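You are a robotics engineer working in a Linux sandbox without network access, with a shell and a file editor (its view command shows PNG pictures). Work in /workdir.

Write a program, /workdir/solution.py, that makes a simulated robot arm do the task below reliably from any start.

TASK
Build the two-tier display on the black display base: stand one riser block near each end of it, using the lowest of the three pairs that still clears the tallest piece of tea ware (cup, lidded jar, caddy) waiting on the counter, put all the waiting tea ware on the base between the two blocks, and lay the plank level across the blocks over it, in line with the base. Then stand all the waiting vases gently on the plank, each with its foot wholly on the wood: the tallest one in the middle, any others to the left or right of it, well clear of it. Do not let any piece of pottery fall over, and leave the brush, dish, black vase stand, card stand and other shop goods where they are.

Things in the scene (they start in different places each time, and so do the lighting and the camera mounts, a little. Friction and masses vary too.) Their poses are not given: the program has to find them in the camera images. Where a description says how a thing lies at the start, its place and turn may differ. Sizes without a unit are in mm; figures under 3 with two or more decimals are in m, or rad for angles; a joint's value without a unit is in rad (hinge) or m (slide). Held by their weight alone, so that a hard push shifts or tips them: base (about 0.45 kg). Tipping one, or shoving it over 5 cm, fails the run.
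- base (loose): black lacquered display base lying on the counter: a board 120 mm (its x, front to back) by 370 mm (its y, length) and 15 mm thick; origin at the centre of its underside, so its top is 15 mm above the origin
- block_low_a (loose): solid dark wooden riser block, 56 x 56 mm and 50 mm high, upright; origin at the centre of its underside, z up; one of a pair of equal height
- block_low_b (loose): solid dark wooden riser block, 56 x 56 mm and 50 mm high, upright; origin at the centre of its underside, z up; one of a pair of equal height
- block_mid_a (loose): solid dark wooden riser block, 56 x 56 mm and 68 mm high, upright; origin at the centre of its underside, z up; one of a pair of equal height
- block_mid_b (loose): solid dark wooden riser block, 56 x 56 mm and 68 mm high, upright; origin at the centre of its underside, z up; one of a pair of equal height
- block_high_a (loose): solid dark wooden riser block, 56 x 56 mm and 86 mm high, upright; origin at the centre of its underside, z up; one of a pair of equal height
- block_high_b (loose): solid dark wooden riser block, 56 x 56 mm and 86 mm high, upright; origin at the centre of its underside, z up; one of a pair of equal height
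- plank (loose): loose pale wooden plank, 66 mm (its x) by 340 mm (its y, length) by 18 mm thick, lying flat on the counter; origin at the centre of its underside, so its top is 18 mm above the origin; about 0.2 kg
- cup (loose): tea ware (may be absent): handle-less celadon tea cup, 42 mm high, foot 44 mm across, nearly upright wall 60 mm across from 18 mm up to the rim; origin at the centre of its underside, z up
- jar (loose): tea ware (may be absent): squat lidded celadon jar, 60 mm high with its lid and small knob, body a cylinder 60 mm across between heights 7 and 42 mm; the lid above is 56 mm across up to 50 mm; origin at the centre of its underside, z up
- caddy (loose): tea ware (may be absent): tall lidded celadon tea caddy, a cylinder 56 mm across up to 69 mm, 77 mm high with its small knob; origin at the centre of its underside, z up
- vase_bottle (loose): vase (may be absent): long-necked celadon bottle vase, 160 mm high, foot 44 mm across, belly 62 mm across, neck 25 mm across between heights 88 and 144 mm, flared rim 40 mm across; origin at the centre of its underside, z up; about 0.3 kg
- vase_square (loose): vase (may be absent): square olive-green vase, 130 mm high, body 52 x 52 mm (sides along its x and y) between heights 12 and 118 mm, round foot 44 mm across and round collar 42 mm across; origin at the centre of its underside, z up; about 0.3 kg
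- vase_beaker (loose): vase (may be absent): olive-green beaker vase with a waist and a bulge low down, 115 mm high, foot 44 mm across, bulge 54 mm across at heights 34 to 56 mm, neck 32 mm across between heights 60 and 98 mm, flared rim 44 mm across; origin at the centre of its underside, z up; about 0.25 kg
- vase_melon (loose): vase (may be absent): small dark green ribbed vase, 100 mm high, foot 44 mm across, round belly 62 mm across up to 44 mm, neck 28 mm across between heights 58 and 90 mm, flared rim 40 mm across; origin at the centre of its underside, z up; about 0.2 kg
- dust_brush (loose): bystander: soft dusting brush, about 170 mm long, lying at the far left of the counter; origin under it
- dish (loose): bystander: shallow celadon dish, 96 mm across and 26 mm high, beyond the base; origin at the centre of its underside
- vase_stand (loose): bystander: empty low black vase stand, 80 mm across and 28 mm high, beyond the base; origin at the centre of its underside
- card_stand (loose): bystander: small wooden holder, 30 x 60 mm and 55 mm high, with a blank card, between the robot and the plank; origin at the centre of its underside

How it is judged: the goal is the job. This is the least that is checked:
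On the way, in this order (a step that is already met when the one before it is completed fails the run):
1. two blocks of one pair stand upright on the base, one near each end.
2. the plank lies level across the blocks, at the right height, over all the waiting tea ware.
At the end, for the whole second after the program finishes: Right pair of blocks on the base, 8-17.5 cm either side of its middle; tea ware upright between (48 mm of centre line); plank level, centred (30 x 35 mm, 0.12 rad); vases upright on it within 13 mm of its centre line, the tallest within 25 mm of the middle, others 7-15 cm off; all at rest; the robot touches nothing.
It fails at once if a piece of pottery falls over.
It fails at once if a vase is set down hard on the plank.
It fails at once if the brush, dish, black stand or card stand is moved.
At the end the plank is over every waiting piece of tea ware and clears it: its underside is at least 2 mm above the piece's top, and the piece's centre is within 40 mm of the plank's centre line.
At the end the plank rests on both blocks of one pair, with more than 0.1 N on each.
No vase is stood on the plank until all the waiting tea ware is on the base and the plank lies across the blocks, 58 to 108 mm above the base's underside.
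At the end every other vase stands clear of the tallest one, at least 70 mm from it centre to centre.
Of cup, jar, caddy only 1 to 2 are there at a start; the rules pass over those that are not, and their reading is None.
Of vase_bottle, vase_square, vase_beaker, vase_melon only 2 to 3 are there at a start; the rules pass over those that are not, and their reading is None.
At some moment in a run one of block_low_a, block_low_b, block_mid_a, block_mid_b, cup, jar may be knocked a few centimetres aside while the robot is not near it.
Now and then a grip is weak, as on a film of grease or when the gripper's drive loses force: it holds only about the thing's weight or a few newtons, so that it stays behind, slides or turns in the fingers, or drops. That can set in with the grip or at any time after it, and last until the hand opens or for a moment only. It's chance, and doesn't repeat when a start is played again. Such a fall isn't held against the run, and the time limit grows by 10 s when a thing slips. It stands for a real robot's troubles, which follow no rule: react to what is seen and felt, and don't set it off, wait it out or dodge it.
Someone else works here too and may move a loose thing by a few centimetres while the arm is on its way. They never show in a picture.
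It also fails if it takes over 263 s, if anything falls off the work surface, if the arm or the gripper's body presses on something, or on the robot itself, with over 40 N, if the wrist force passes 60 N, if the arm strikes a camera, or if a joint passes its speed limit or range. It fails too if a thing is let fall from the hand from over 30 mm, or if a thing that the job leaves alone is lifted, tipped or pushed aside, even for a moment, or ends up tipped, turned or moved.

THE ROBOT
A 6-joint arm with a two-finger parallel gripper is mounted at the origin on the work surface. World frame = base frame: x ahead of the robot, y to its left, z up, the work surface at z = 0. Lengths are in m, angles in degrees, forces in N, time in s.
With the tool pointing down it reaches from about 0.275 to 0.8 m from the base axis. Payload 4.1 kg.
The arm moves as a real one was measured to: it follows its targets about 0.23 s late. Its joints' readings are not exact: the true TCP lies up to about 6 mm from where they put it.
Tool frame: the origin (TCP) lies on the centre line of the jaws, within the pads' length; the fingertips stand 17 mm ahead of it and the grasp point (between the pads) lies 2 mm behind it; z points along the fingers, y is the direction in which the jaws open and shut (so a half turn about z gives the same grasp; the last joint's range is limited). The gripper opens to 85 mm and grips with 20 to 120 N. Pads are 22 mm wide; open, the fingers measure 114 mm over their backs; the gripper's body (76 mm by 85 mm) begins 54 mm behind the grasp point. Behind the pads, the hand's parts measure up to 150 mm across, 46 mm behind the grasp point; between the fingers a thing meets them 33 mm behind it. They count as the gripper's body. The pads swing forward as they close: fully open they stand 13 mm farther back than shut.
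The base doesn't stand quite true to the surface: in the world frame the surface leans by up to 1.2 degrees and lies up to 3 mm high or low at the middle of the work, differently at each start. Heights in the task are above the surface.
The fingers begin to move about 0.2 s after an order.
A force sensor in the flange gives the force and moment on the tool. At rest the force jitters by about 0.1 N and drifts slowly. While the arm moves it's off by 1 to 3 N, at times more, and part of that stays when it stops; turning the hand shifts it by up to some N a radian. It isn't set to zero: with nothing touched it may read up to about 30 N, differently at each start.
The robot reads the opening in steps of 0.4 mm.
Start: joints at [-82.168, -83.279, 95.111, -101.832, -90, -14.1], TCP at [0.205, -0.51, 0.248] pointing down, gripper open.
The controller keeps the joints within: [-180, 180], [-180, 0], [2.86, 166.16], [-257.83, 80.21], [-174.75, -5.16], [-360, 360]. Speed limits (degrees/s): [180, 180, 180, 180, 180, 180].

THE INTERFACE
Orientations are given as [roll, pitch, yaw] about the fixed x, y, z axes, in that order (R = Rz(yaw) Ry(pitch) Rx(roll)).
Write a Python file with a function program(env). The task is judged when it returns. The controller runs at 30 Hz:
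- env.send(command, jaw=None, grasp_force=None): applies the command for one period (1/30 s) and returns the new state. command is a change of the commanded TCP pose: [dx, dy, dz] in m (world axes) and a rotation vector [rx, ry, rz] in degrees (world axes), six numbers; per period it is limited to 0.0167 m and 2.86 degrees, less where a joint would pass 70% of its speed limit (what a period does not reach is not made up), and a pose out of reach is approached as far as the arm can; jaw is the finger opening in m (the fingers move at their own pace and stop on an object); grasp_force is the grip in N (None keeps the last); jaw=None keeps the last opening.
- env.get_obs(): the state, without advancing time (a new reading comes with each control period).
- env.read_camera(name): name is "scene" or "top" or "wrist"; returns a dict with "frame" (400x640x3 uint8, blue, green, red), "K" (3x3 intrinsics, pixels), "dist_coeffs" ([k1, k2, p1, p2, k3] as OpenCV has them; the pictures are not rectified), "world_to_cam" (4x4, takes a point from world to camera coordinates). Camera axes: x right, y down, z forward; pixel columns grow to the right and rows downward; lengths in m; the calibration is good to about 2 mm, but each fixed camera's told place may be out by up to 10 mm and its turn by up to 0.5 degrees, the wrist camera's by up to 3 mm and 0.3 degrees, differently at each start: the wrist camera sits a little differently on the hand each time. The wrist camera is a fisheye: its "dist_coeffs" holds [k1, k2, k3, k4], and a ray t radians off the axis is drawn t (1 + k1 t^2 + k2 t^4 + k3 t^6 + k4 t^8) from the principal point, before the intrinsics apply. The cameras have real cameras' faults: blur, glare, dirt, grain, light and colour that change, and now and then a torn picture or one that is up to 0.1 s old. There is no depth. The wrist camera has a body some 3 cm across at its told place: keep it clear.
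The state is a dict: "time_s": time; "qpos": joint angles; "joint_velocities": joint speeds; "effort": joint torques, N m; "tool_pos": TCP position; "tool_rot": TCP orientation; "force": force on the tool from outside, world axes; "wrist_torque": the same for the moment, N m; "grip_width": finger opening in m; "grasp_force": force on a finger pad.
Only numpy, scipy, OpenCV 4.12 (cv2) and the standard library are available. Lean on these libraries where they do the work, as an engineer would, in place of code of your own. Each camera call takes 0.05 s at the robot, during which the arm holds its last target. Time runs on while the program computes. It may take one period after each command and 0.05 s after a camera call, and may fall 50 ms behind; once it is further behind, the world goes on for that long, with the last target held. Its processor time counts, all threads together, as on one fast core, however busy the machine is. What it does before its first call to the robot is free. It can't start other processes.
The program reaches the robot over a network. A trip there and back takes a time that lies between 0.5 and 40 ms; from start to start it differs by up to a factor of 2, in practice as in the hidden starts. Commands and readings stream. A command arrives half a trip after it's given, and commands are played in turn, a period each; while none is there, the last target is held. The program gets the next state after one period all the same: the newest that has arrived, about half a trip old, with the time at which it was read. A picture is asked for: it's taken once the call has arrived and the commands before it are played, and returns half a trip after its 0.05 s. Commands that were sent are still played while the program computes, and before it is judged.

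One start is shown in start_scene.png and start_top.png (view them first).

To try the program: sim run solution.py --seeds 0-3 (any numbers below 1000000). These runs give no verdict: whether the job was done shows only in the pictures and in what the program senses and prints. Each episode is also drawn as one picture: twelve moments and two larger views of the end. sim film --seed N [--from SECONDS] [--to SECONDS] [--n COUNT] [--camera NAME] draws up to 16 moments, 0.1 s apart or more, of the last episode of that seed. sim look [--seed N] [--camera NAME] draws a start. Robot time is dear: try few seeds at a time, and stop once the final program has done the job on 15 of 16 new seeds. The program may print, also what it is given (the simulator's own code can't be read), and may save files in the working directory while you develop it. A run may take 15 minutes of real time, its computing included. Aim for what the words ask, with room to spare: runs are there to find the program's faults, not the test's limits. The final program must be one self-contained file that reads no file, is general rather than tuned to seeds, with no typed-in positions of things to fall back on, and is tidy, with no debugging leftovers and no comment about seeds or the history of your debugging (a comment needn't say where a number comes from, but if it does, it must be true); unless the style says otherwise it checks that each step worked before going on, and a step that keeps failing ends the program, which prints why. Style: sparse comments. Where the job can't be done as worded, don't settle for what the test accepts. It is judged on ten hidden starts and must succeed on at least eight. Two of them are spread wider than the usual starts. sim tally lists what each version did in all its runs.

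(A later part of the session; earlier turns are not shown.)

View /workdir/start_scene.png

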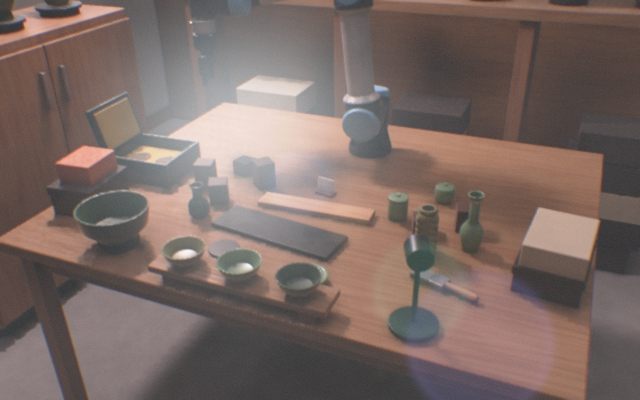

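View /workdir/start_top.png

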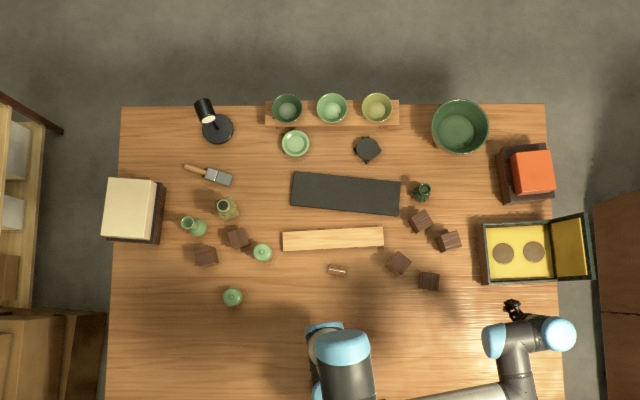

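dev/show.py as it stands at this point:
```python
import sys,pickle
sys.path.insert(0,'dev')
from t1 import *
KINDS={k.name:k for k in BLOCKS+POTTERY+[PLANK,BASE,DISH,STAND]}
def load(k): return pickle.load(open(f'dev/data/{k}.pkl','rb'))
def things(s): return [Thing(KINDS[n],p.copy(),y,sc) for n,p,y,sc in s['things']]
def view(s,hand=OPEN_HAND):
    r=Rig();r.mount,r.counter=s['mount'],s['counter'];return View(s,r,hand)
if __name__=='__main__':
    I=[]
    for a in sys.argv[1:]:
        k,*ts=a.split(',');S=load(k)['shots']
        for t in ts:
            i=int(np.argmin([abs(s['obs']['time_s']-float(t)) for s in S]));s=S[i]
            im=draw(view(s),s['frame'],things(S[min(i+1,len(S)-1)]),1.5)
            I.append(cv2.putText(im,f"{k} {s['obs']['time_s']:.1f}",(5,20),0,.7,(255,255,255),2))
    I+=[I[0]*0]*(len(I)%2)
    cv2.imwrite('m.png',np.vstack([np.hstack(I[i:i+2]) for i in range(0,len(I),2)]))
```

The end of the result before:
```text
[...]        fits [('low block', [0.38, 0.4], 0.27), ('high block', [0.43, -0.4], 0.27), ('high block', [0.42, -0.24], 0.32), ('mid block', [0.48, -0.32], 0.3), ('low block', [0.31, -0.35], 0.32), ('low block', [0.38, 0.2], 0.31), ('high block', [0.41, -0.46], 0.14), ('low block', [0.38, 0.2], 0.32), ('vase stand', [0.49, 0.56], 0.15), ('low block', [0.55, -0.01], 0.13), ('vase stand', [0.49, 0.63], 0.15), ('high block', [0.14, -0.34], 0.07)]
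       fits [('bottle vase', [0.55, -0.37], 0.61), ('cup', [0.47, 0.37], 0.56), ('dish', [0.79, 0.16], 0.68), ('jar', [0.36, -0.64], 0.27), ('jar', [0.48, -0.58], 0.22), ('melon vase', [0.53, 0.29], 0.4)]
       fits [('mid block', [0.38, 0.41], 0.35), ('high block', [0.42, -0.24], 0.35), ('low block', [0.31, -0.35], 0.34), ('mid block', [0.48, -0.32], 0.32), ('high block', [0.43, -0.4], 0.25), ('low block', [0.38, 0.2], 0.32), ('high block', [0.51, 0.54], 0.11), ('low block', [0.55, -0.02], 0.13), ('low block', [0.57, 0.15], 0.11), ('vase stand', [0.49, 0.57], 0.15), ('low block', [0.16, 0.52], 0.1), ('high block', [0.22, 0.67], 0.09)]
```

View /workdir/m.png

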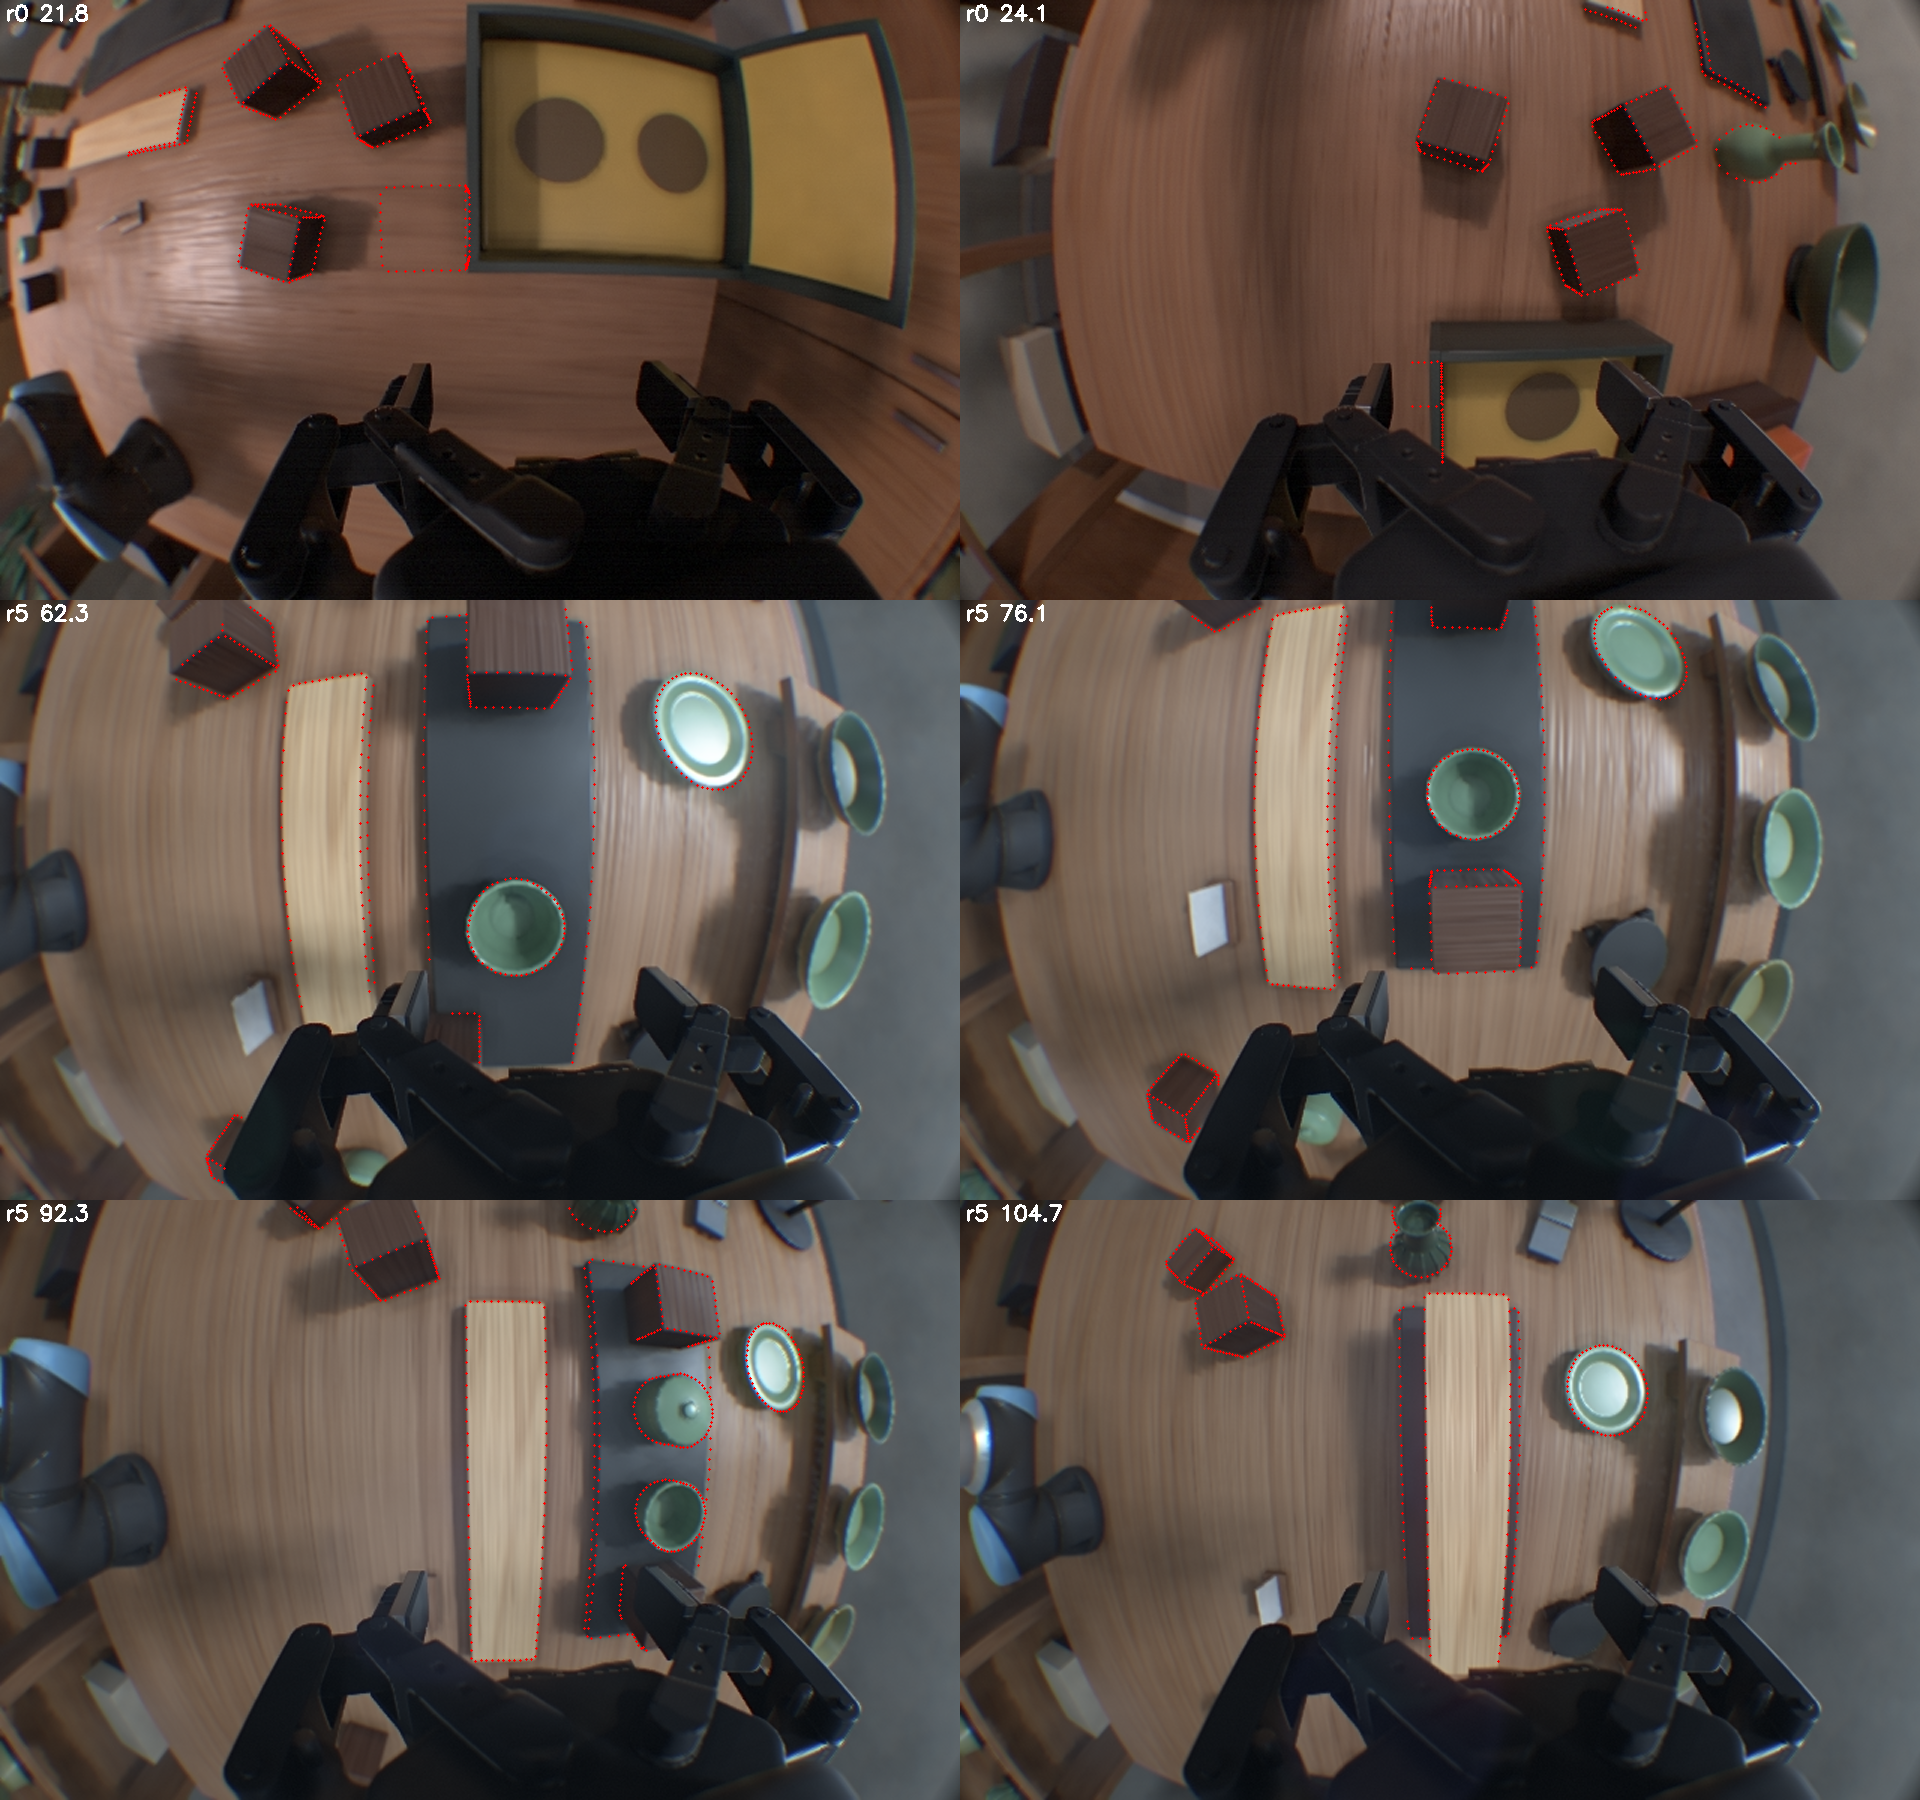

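```bash
cd /workdir; cd dev/data; for p in 0:5 1:4 2:2 3:3 4:6 5:7; do mv r${p%:*}.pkl b${p#*:}.pkl; done; cd ../..; cat > dev/t4.py <<'E'
import sys,io,contextlib
sys.path.insert(0,'dev')
from show import *
import full
for a in sys.argv[1:]:
    k,*o=a.split(',');S=load(k)['shots'];o=int(o[0]) if o else 0;sh=S[o:o+9]
    rig=Rig();V=[View(s,rig) for s in sh]
    oi=full.identify
    def idf(kinds,pos,views,others):
        b=oi(kinds,pos,views,others)
        if kinds[0].role=='block' and b.score>.17:
            vs=best_views(b.pos,views,5)
            g=np.stack(np.meshgrid([-.018,0,.018],[-.018,0,.018],[b.kind.height]),-1).reshape(-1,3)
            col=np.median([np.median(sample(v.colour,v.project(b.world(g))),0) for v in vs],0)
            alt=[refine(search(k,b.pos,np.arange(0,90,10.),vs[:4],.016,.004,others),vs,others).score for k in BLOCKS]
            print(pos[:2],b.kind.name,b.pos[:2],round(b.score,2),np.round(alt,2),'col',col.round(2),[round(support(b,[v],others)[0],2) for v in vs])
        return b
    full.identify=idf
    print(a);T=find_things(V,rig);full.identify=oi
    I=[draw(V[i],sh[i]['frame'],T,1) for i in range(9)]
    cv2.imwrite('m.png',np.vstack([np.hstack(I[i:i+3]) for i in (0,3,6)]))
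E
OMP_NUM_THREADS=1 python3 dev/t4.py b3 b4 b6 b7 b2,9 b2 b5| grep -v fits; awk '/^seed 6: ran/,/saved/' dev/log1.txt | cut -c1-200 | sed -n 6,40p
```

View /workdir/m.png

```text
b3
[0.305 0.33 ] mid block [0.3075 0.3328] 0.39 [0.38 0.39 0.3 ] col [-0.2  -0.26 -0.11] [0.3, 0.44, 0.51, 0.36]
[ 0.395 -0.39 ] high block [ 0.3936 -0.3955] 0.4 [0.3  0.35 0.4 ] col [-0.38 -0.3  -0.04] [0.36, 0.39, 0.39, 0.43, 0.45]
[0.5 0.3] high block [0.4934 0.31  ] 0.47 [0.38 0.42 0.47] col [-0.14 -0.22 -0.07] [0.46, 0.43, 0.45, 0.48, 0.5]
[ 0.56  -0.405] mid block [ 0.5628 -0.3998] 0.44 [0.35 0.44 0.31] col [-0.3  -0.27 -0.07] [0.41, 0.45, 0.44, 0.43, 0.46]
[0.36 0.2 ] low block [0.3662 0.21  ] 0.43 [0.42 0.36 0.32] col [-0.22 -0.28 -0.09] [0.47, 0.39, 0.44, 0.39]
[0.56  0.395] low block [0.5573 0.4137] 0.31 [0.31 0.24 0.23] col [ 0.01 -0.15 -0.07] [0.4, 0.43, 0.43, 0.13, 0.15]
[0.535 0.59 ] low block [0.5489 0.6086] 0.21 [0.21 0.19 0.15] col [-0.92 -0.26 -0.17] [0.15, 0.16, 0.21, 0.22, 0.29]
[ 0.36 -0.47] mid block [ 0.3795 -0.4785] 0.2 [0.19 0.2  0.19] col [-0.71  0.13 -0.4 ] [0.17, 0.1, 0.16, 0.25, 0.35]
[ 0.755 -0.135] vase stand [ 0.7872 -0.1519] 0.29 [0.22 0.2  0.19] col [-0.39  0.02 -0.51] [0.26, 0.25, 0.25, 0.3, 0.4]
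[0.625 0.23 ] high block [0.6143 0.2321] 0.22 [0.16 0.2  0.22] col [ 0.09 -0.   -0.05] [0.18, 0.19, 0.2, 0.29]
b4
[ 0.43  -0.245] mid block [ 0.4313 -0.2451] 0.48 [0.4  0.48 0.35] col [-0.1  -0.26 -0.09] [0.47, 0.45, 0.49, 0.5]
[ 0.57  -0.385] high block [ 0.5763 -0.3833] 0.49 [0.33 0.39 0.49] col [-0.12 -0.28 -0.04] [0.47, 0.52, 0.5, 0.48, 0.48]
[0.43 0.24] low block [0.4247 0.2459] 0.38 [0.38 0.31 0.28] col [-0.42 -0.26 -0.08] [0.32, 0.4, 0.47, 0.36, 0.37]
[0.305 0.295] mid block [0.3081 0.3003] 0.43 [0.38 0.43 0.31] col [-0.43 -0.24 -0.16] [0.28, 0.42, 0.5, 0.53]
[0.345 0.415] low block [0.3517 0.4193] 0.38 [0.38 0.27 0.24] col [-0.32 -0.27 -0.13] [0.39, 0.41, 0.35]
[0.42  0.345] high block [0.4168 0.3447] 0.36 [0.24 0.28 0.36] col [-0.34 -0.24 -0.18] [0.27, 0.38, 0.43, 0.34]
[0.545 0.595] low block [0.5334 0.6094] 0.24 [0.21 0.17 0.15] col [-0.12  0.05 -0.3 ] [0.12, 0.16, 0.17, 0.38, 0.4]
[0.695 0.375] vase stand [0.7094 0.3573] 0.22 [0.24 0.22 0.2 ] col [-0.05 -0.07 -0.46] [0.19, 0.25, 0.21, 0.21, 0.27]
[ 0.42  -0.035] low block [ 0.4319 -0.0279] 0.24 [0.22 0.19 0.18] col [-0.22  0.   -0.05] [0.27, 0.24, 0.18, 0.14]
[ 0.78  -0.135] vase stand [ 0.803  -0.1331] 0.46 [0.2 0.2 0.2] col [-0.53  0.01 -0.46] [0.46, 0.49, 0.44, 0.43, 0.48]
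[ 0.535 -0.5  ] vase stand [ 0.511 -0.527] 0.18 [0.15 0.14 0.16] col [-0.58  0.1  -0.04] [0.18, 0.13, 0.21, 0.18]
b6
[0.315 0.285] low block [0.3132 0.2964] 0.35 [0.35 0.25 0.23] col [-0.15 -0.15 -0.13] [0.28, 0.33, 0.37, 0.39]
[0.39  0.205] high block [0.3916 0.2255] 0.38 [0.32 0.33 0.38] col [-0.2  -0.16 -0.14] [0.29, 0.34, 0.5, 0.39, 0.43]
[ 0.445 -0.39 ] low block [ 0.4294 -0.3952] 0.29 [0.29 0.21 0.19] col [-0.02 -0.13 -0.09] [0.28, 0.34, 0.27, 0.34, 0.2]
[ 0.335 -0.325] mid block [ 0.3435 -0.3196] 0.35 [0.25 0.35 0.25] col [-0.02 -0.13 -0.1 ] [0.34, 0.34, 0.38, 0.42, 0.3]
[ 0.425 -0.23 ] mid block [ 0.4146 -0.227 ] 0.29 [0.24 0.29 0.23] col [-0.   -0.1  -0.14] [0.25, 0.35, 0.26]
[0.665 0.395] vase stand [0.6762 0.3953] 0.25 [0.24 0.23 0.19] col [ 0.23 -0.08 -0.41] [0.19, 0.28, 0.19, 0.23, 0.44]
[ 0.495 -0.28 ] high block [ 0.496  -0.3045] 0.28 [0.23 0.25 0.3 ] col [-0.17 -0.16 -0.18] [0.22, 0.3, 0.31, 0.2, 0.29]
[ 0.485 -0.325] high block [ 0.4957 -0.3075] 0.3 [0.23 0.25 0.3 ] col [-0.18 -0.19 -0.17] [0.26, 0.32, 0.33, 0.29, 0.28]
[0.575 0.23 ] low block [0.5788 0.2492] 0.23 [0.26 0.25 0.23] col [0.06 0.01 0.06] [0.16, 0.23, 0.24, 0.33]
[0.76  0.045] low block [0.7447 0.0597] 0.17 [0.18 0.17 0.16] col [-0.05  0.01  0.09] [0.23, 0.18, 0.11, 0.21, 0.14]
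b7
[0.395 0.225] high block [0.3893 0.2248] 0.48 [0.37 0.4  0.46] col [-0.33 -0.15 -0.15] [0.51, 0.48, 0.49, 0.46, 0.39]
[ 0.29  -0.345] high block [ 0.3075 -0.3261] 0.39 [0.3  0.32 0.39] col [-0.47 -0.22 -0.03] [0.43, 0.36, 0.4, 0.42, 0.34]
[0.305 0.315] low block [0.3014 0.3244] 0.43 [0.43 0.32 0.29] col [-0.29 -0.19 -0.09] [0.43, 0.43, 0.49, 0.37]
[0.445 0.37 ] mid block [0.4567 0.3729] 0.47 [0.36 0.47 0.35] col [-0.26 -0.2  -0.09] [0.43, 0.4, 0.53, 0.52, 0.46]
[ 0.38  -0.245] mid block [ 0.3818 -0.2499] 0.4 [0.36 0.4  0.31] col [-0.36 -0.2  -0.06] [0.34, 0.41, 0.54, 0.35]
[0.485 0.6  ] low block [0.4895 0.6173] 0.22 [0.22 0.22 0.18] col [-0.39 -0.07 -0.36] [0.16, 0.15, 0.17, 0.3, 0.32]
[0.605 0.4  ] low block [0.5852 0.3994] 0.25 [0.5  0.35 0.3 ] col [-0.34 -0.21 -0.05] [0.15, 0.22, 0.29, 0.25, 0.4]
[ 0.435 -0.08 ] mid block [ 0.425  -0.1008] 0.23 [0.22 0.24 0.23] col [ 0.   -0.09 -0.11] [0.34, 0.31, 0.12, 0.11]
[ 0.285 -0.525] high block [ 0.2898 -0.5304] 0.17 [0.17 0.17 0.18] col [-0.25 -0.03 -0.02] [0.19, 0.16, 0.18]
[0.545 0.4  ] vase stand [0.5661 0.4005] 0.22 [0.5  0.35 0.3 ] col [-0.36 -0.19 -0.18] [0.24, 0.21, 0.23, 0.21, 0.19]
b2,9
[0.38  0.385] mid block [0.383  0.4119] 0.33 [0.32 0.34 0.26] col [ 0.02 -0.14 -0.2 ] [0.38, 0.35, 0.26]
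[ 0.43 -0.25] high block [ 0.4218 -0.2436] 0.34 [0.27 0.31 0.34] col [-0.3  -0.18 -0.09] [0.36, 0.37, 0.29]
[ 0.295 -0.36 ] low block [ 0.3098 -0.3453] 0.33 [0.33 0.23 0.22] col [-0.22 -0.2  -0.21] [0.36, 0.3, 0.38, 0.24, 0.38]
[ 0.495 -0.32 ] mid block [ 0.481  -0.3221] 0.32 [0.27 0.32 0.26] col [-0.27 -0.19 -0.12] [0.31, 0.23, 0.31, 0.38, 0.34]
[ 0.405 -0.395] high block [ 0.4259 -0.4005] 0.25 [0.16 0.18 0.25] col [-0.21 -0.2  -0.05] [0.19, 0.32, 0.31, 0.2, 0.23]
[0.36  0.185] low block [0.377  0.1968] 0.3 [0.4  0.34 0.33] col [-0.26 -0.22 -0.15] [0.38, 0.33, 0.4, 0.45, 0.39]
[0.365 0.22 ] low block [0.3763 0.1973] 0.32 [0.4  0.34 0.33] col [-0.26 -0.22 -0.15] [0.39, 0.33, 0.46, 0.4, 0.4]
b2
[0.38  0.385] low block [0.3837 0.4045] 0.27 [0.31 0.33 0.26] col [-0.18 -0.16 -0.35] [0.26, 0.25, 0.3]
[ 0.415 -0.385] high block [ 0.4262 -0.4007] 0.27 [0.17 0.2  0.27] col [-0.22 -0.19 -0.05] [0.2, 0.33, 0.32, 0.28, 0.24]
[ 0.43 -0.26] high block [ 0.422  -0.2433] 0.32 [0.24 0.28 0.31] col [-0.29 -0.18 -0.09] [0.29, 0.38, 0.25]
[ 0.48  -0.315] mid block [ 0.4813 -0.3215] 0.3 [0.25 0.3  0.24] col [-0.27 -0.19 -0.06] [0.3, 0.24, 0.3, 0.32, 0.3]
[ 0.305 -0.36 ] low block [ 0.3099 -0.3454] 0.32 [0.32 0.23 0.21] col [-0.27 -0.19 -0.22] [0.36, 0.3, 0.38, 0.23, 0.36]
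[0.36 0.18] low block [0.3767 0.1964] 0.31 [0.31 0.26 0.24] col [-0.26 -0.18 -0.15] [0.4, 0.32, 0.39, 0.23, 0.25]
[0.365 0.22 ] low block [0.3765 0.1965] 0.32 [0.31 0.26 0.24] col [-0.26 -0.17 -0.15] [0.4, 0.32, 0.4, 0.23, 0.24]
b5
[0.44 0.23] mid block [0.4239 0.2302] 0.45 [0.43 0.45 0.4 ] col [-0.28 -0.13 -0.14] [0.38, 0.43, 0.49, 0.51, 0.45]
[0.305 0.315] mid block [0.2885 0.31  ] 0.39 [0.43 0.49 0.49] col [-0.48 -0.43 -0.38] [0.27, 0.44, 0.55]
[0.53  0.275] high block [0.5305 0.2621] 0.49 [0.39 0.4  0.49] col [-0.23 -0.15 -0.15] [0.51, 0.46, 0.44, 0.57, 0.47]
[ 0.445 -0.43 ] low block [ 0.4519 -0.4225] 0.42 [0.42 0.35 0.3 ] col [-0.39 -0.16  0.  ] [0.46, 0.47, 0.38, 0.45, 0.32]
[0.51  0.595] mid block [0.4985 0.59  ] 0.27 [0.26 0.29 0.22] col [-0.78 -0.03 -0.31] [0.21, 0.19, 0.33, 0.3, 0.42]
[ 0.505 -0.32 ] mid block [ 0.4935 -0.3083] 0.41 [0.35 0.42 0.33] col [-0.26 -0.15 -0.09] [0.4, 0.42, 0.42, 0.43, 0.44]
[ 0.33 -0.31] low block [ 0.3332 -0.3284] 0.43 [0.43 0.32 0.31] col [-0.42 -0.12 -0.05] [0.35, 0.45, 0.44, 0.49, 0.45]
[0.685 0.19 ] low block [0.6753 0.1922] 0.19 [0.19 0.17 0.16] col [-0.31 -0.01 -0.1 ] [0.22, 0.14, 0.2, 0.17]
[ 0.745 -0.145] low block [ 0.7643 -0.1509] 0.2 [0.21 0.17 0.21] col [-0.37  0.1  -0.51] [0.16, 0.17, 0.14, 0.22, 0.36]
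[ 0.29  -0.505] high block [ 0.2885 -0.5298] 0.2 [0.2  0.19 0.2 ] col [-0.27  0.02  0.1 ] [0.21, 0.16, 0.11, 0.27]
      18.2 s  found base, plank, dish, caddy, cup, beaker vase, square vase, high block, mid block, low block, high block, mid block, low block, vase stand
        base [ 0.661 -0.082 -0.   ] -1.9 0.47
        plank [ 0.519 -0.018  0.   ] -2.5 0.51
        dish [0.806 0.123 0.   ] -0.0 0.71
        caddy [0.537 0.383 0.   ] -0.0 0.65
        cup [0.52  0.266 0.   ] -0.0 0.64
        beaker vase [0.628 0.302 0.   ] -0.0 0.59
        square vase [0.531 0.488 0.   ] 53.6 0.55
        high block [ 0.392  0.226 -0.   ] 37.0 0.39
        mid block [ 0.344 -0.319  0.   ] 45.5 0.36
        low block [ 0.314  0.296 -0.   ] 55.6 0.37
        high block [ 0.496 -0.307 -0.   ] 20.4 0.3
        mid block [ 0.415 -0.226  0.   ] 3.3 0.3
        low block [ 0.429 -0.395 -0.   ] 26.5 0.31
        vase stand [ 0.676  0.395 -0.   ] 0.0 0.25
        [-1.9  1.8 -0.6] [-0.1   0.26 -0.35]
        [-0.   0.   6.4] [ 0.36  0.16 -0.  ]
      18.2 s  fetching the high block
       grasp [110.354   0.078   0.07    0.   ] room 0.023 fingers 0.158 goods 0.137
       resync [ 0.001 -0.002  0.006] 0.006360390377976926
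          track high block: 0.24 0.24/0.30 d=[-0.2  0.3 -0. ] 0.8
          track base: 0.46 0.46/0.47 d=[-3.2  2.  -0. ] 0.1
          track plank: 0.54 0.54/0.51 d=[-1.6  3.2 -0. ] 0.2
          track mid block: 0.27 0.36/0.36 d=[70.2 95.4 -0. ] -42.7
      21.1 s  the mid block is 118 mm from where it was expected
          track low block: 0.09 0.24/0.31 d=[-94.1  71.7   0. ] 23.5
      21.1 s  the low block is 118 mm from where it was expected
       grasp [111.12    0.078   0.07    0.   ] room 0.058 fingers 0.158 goods 0.137
       grasp [111.12    0.078   0.07    0.   ] room 0.058 fingers 0.158 goods 0.137
          track high block: 0.24 0.24/0.30 d=[-1.3  0.5  0. ] 3.6
          track base: 0.43 0.43/0.47 d=[ 1.8  0.8 -0. ] -0.8
          track low block: 0.21 0.21/0.31 d=[-1.8 -1.2  0. ] -1.2
       grasp [114.756   0.078   0.07    0.   ] room 0.060 fingers 0.155 goods 0.136
       closed 0.0557 force 52.6 dF [-0.02  -0.677  5.763]
          track base: 0.43 0.43/0.47 d=[-0.6  0.  -0. ] 0.9
```

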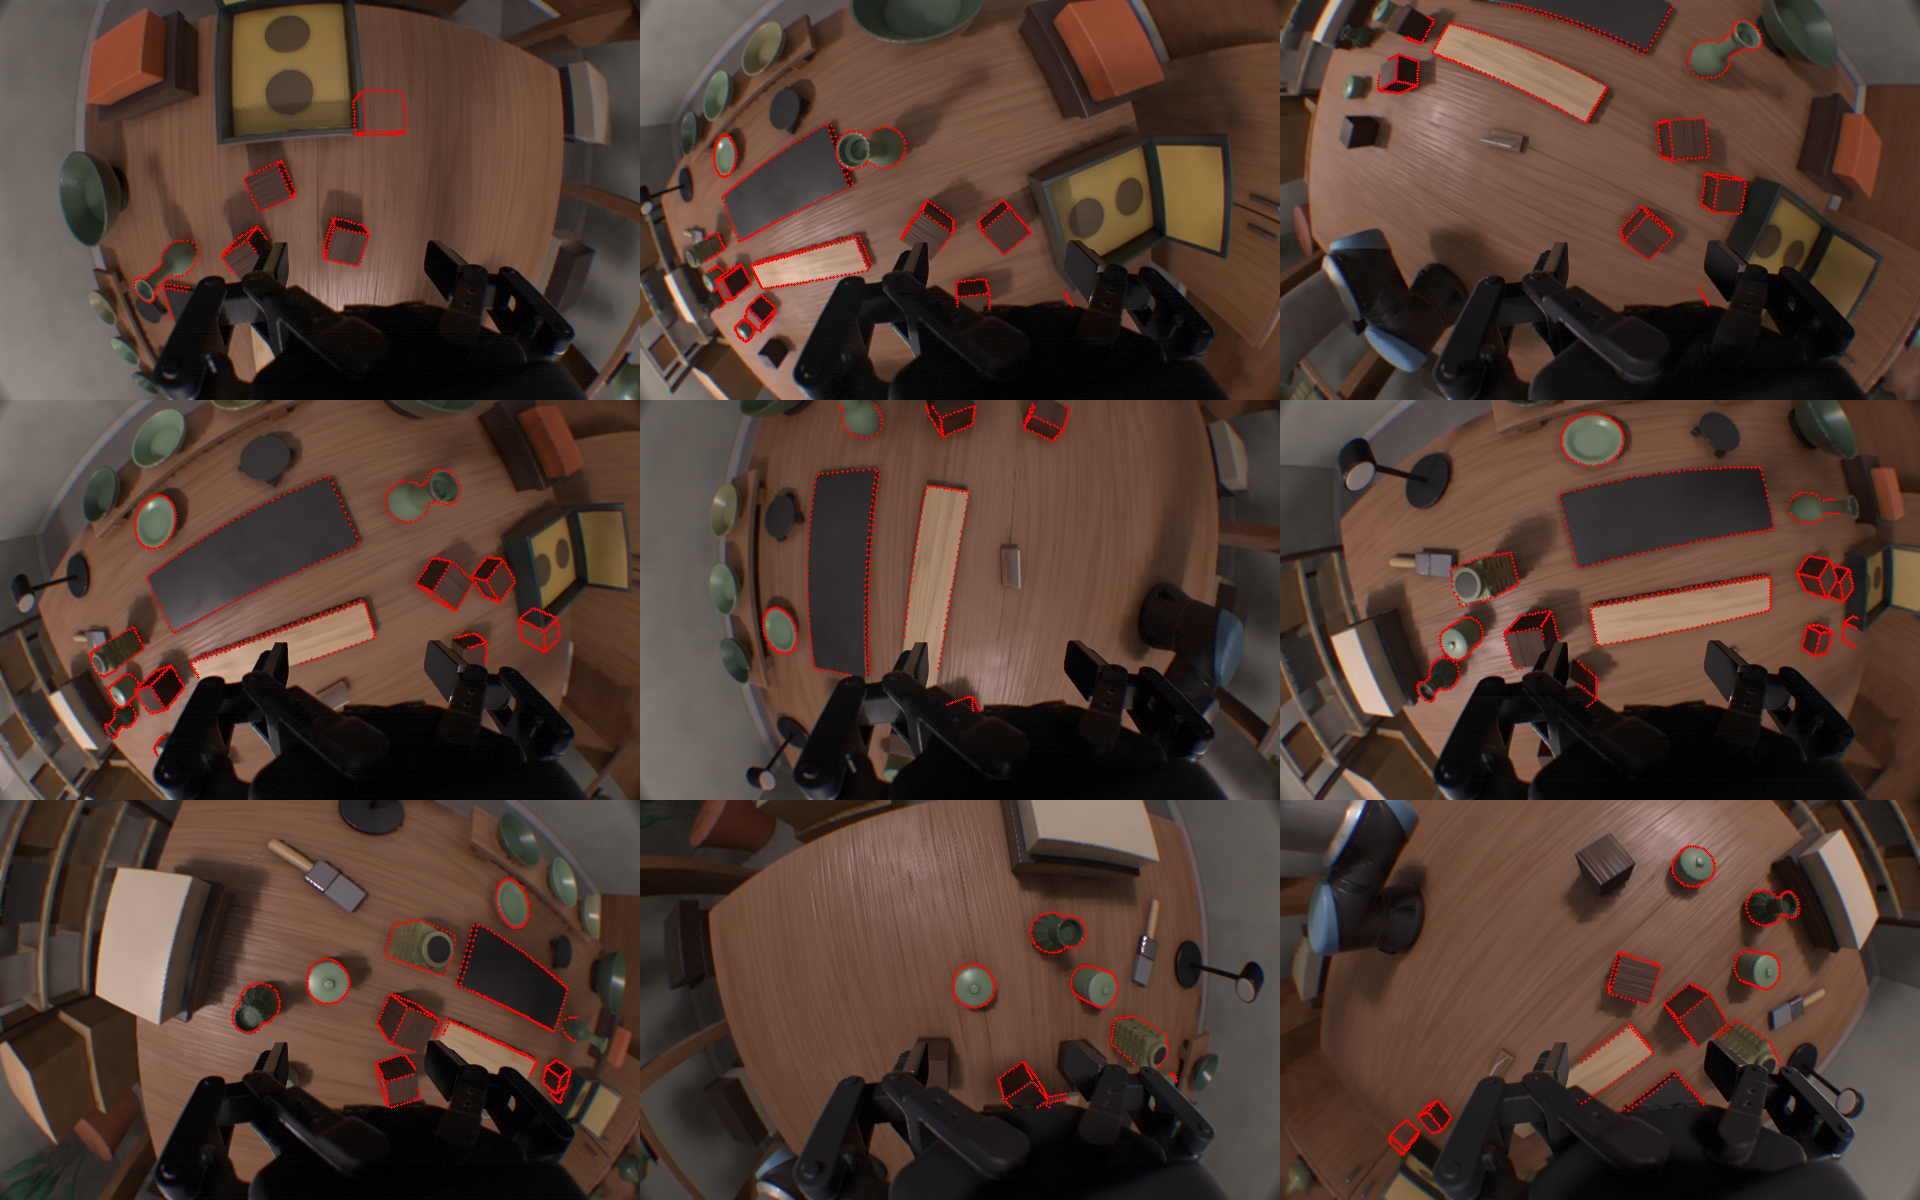

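```bash
cd /workdir; cat > dev/t5.py <<'E'
import sys,io,contextlib
sys.path.insert(0,'dev')
from show import *
out=[]
for k in sys.argv[1:]:
    S=load(k)['shots'];s=S[9 if k!='b2' else 18];rig=Rig();rig.mount,rig.counter=s['mount'],s['counter'];V=[View(x,rig) for x in S[:9]];T=things(s)
    row=[]
    for z in (.012,.035):
        lv=overhead(V,z);m=np.dstack([agreed(lv[...,c],.5) for c in range(3)])
        hp=m-np.dstack([ndimage.median_filter(m[::3,::3,c],11).repeat(3,0).repeat(3,1)[:m.shape[0],:m.shape[1]] for c in range(3)])
        row.append(np.clip(128+hp[...,2]*600,0,255));
        if z<.02: row.append(np.clip(128+hp[...,0]*300,0,255))
    out.append(np.hstack([r[::-1,::-1] for r in row]))
cv2.imwrite('m.png',cv2.resize(np.vstack(out).astype(np.uint8),None,fx=2,fy=2))
D=load('b3')
for o in D['states']:
    if 100.4<o['time_s']<104.2: print(round(o['time_s'],2),o['tool_pos'].round(3),round(o['grip_width'],4),round(o['grasp_force'],1),end=' | ')
E
python3 dev/t5.py b2 b3 b4 b5 b6 b7
```

View /workdir/m.png

```text
100.41 [0.474 0.42  0.261] 0.0513 52.5 | 100.44 [0.478 0.412 0.261] 0.0513 52.5 | 100.47 [0.482 0.403 0.262] 0.0513 52.5 | 100.51 [0.486 0.395 0.262] 0.0513 52.5 | 100.54 [0.489 0.386 0.262] 0.0513 52.5 | 100.58 [0.493 0.378 0.263] 0.0513 52.5 | 100.61 [0.497 0.369 0.263] 0.0513 52.5 | 100.64 [0.5   0.361 0.263] 0.0513 52.5 | 100.67 [0.504 0.352 0.264] 0.0517 24.3 | 100.71 [0.508 0.344 0.264] 0.0517 19.5 | 100.74 [0.511 0.335 0.264] 0.051 58.6 | 100.78 [0.515 0.327 0.265] 0.051 58.6 | 100.81 [0.518 0.321 0.265] 0.051 58.6 | 100.84 [0.52  0.315 0.265] 0.051 58.6 | 100.88 [0.522 0.31  0.264] 0.051 58.6 | 100.91 [0.524 0.307 0.263] 0.051 58.6 | 100.94 [0.525 0.304 0.261] 0.051 58.6 | 100.97 [0.526 0.302 0.258] 0.051 58.6 | 101.01 [0.527 0.3   0.254] 0.051 58.6 | 101.04 [0.527 0.299 0.25 ] 0.051 58.6 | 101.08 [0.528 0.298 0.246] 0.051 58.7 | 101.11 [0.528 0.297 0.241] 0.051 58.7 | 101.14 [0.528 0.297 0.236] 0.051 58.7 | 101.17 [0.529 0.296 0.231] 0.051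 58.7 | 101.21 [0.529 0.296 0.226] 0.051 58.7 | 101.24 [0.529 0.296 0.221] 0.051 58.7 | 101.28 [0.529 0.295 0.216] 0.051 58.7 | 101.31 [0.53  0.295 0.212] 0.051 58.7 | 101.34 [0.53  0.295 0.207] 0.051 58.7 | 101.38 [0.53  0.295 0.202] 0.051 58.7 | 101.41 [0.53  0.295 0.197] 0.051 58.7 | 101.44 [0.53  0.295 0.192] 0.051 58.7 | 101.47 [0.53  0.295 0.187] 0.051 58.7 | 101.51 [0.531 0.295 0.182] 0.051 58.7 | 101.54 [0.531 0.295 0.177] 0.051 58.7 | 101.58 [0.531 0.295 0.172] 0.051 58.7 | 101.61 [0.531 0.295 0.167] 0.051 58.7 | 101.64 [0.531 0.295 0.162] 0.051 58.7 | 101.67 [0.531 0.295 0.157] 0.051 58.7 | 101.71 [0.531 0.295 0.152] 0.051 58.7 | 101.74 [0.531 0.295 0.148] 0.051 58.7 | 101.78 [0.531 0.295 0.144] 0.051 58.7 | 101.81 [0.531 0.295 0.14 ] 0.051 58.7 | 101.84 [0.531 0.295 0.138] 0.051 58.7 | 101.88 [0.531 0.295 0.136] 0.051 58.7 | 101.91 [0.531 0.295 0.134] 0.051 58.7 | 101.94 [0.531 0.295 0.133] 0.051 58.7 | 101.97 [0.531 0.295 0.133] 0.051 58.7 | 102.01 [0.531 0.295 0.133] 0.051 58.7 | 102.04 [0.531 0.295 0.133] 0.051 58.7 | 102.08 [0.531 0.295 0.133] 0.051 58.7 | 102.11 [0.531 0.295 0.133] 0.051 58.7 | 102.14 [0.531 0.295 0.133] 0.051 58.7 | 102.17 [0.531 0.295 0.133] 0.051 58.7 | 102.21 [0.531 0.295 0.132] 0.051 58.7 | 102.24 [0.531 0.295 0.132] 0.051 58.7 | 102.28 [0.531 0.295 0.132] 0.051 58.7 | 102.31 [0.531 0.295 0.131] 0.051 58.7 | 102.34 [0.531 0.295 0.131] 0.051 58.7 | 102.38 [0.531 0.295 0.13 ] 0.051 58.7 | 102.41 [0.531 0.295 0.129] 0.051 58.7 | 102.44 [0.532 0.295 0.129] 0.051 58.7 | 102.47 [0.532 0.295 0.128] 0.051 58.7 | 102.51 [0.532 0.295 0.127] 0.051 58.7 | 102.54 [0.532 0.295 0.127] 0.051 58.7 | 102.58 [0.532 0.295 0.126] 0.051 58.7 | 102.61 [0.532 0.295 0.125] 0.051 58.7 | 102.64 [0.532 0.295 0.125] 0.051 58.7 | 102.67 [0.532 0.295 0.124] 0.051 58.7 | 102.71 [0.532 0.295 0.123] 0.051 58.7 | 102.74 [0.532 0.295 0.122] 0.051 58.7 | 102.78 [0.532 0.295 0.122] 0.051 58.7 | 102.81 [0.532 0.295 0.121] 0.051 58.7 | 102.84 [0.532 0.295 0.12 ] 0.051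 58.7 | 102.88 [0.532 0.295 0.12 ] 0.051 58.7 | 102.91 [0.532 0.295 0.119] 0.051 58.7 | 102.94 [0.532 0.295 0.118] 0.051 58.7 | 102.97 [0.532 0.295 0.117] 0.051 58.7 | 103.01 [0.532 0.295 0.117] 0.051 58.7 | 103.04 [0.532 0.295 0.116] 0.051 58.7 | 103.08 [0.532 0.295 0.115] 0.051 58.7 | 103.11 [0.532 0.295 0.115] 0.051 58.7 | 103.14 [0.532 0.295 0.114] 0.051 58.7 | 103.17 [0.532 0.295 0.113] 0.051 58.7 | 103.21 [0.532 0.295 0.113] 0.051 58.7 | 103.24 [0.532 0.295 0.112] 0.051 58.7 | 103.28 [0.532 0.295 0.112] 0.051 58.7 | 103.31 [0.532 0.295 0.111] 0.051 58.7 | 103.34 [0.532 0.295 0.111] 0.051 59.0 | 103.38 [0.532 0.295 0.111] 0.051 60.0 | 103.41 [0.532 0.295 0.111] 0.051 60.1 | 103.44 [0.532 0.295 0.111] 0.051 60.5 | 103.47 [0.532 0.295 0.111] 0.051 60.5 | 103.51 [0.532 0.295 0.111] 0.051 60.4 | 103.54 [0.532 0.295 0.111] 0.051 60.0 | 103.58 [0.532 0.295 0.111] 0.051 59.8 | 103.61 [0.532 0.295 0.111] 0.051 59.6 | 103.64 [0.532 0.295 0.111] 0.051 59.5 | 103.67 [0.532 0.295 0.111] 0.051 59.4 | 103.71 [0.532 0.295 0.111] 0.051 59.3 | 103.74 [0.532 0.295 0.111] 0.051 59.3 | 103.78 [0.532 0.295 0.111] 0.051 59.3 | 103.81 [0.532 0.295 0.111] 0.051 59.3 | 103.84 [0.532 0.295 0.111] 0.051 59.3 | 103.88 [0.532 0.295 0.111] 0.051 59.3 | 103.91 [0.532 0.295 0.111] 0.0529 0.8 | 103.94 [0.532 0.295 0.111] 0.0549 0.0 | 103.97 [0.532 0.295 0.111] 0.0569 0.0 | 104.01 [0.532 0.295 0.111] 0.0593 0.0 | 104.04 [0.532 0.295 0.111] 0.0612 0.0 | 104.08 [0.532 0.295 0.111] 0.0632 0.0 | 104.11 [0.532 0.295 0.111] 0.0656 0.0 | 104.14 [0.532 0.295 0.111] 0.0675 0.0 | 104.17 [0.532 0.295 0.111] 0.0695 0.0 |
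```

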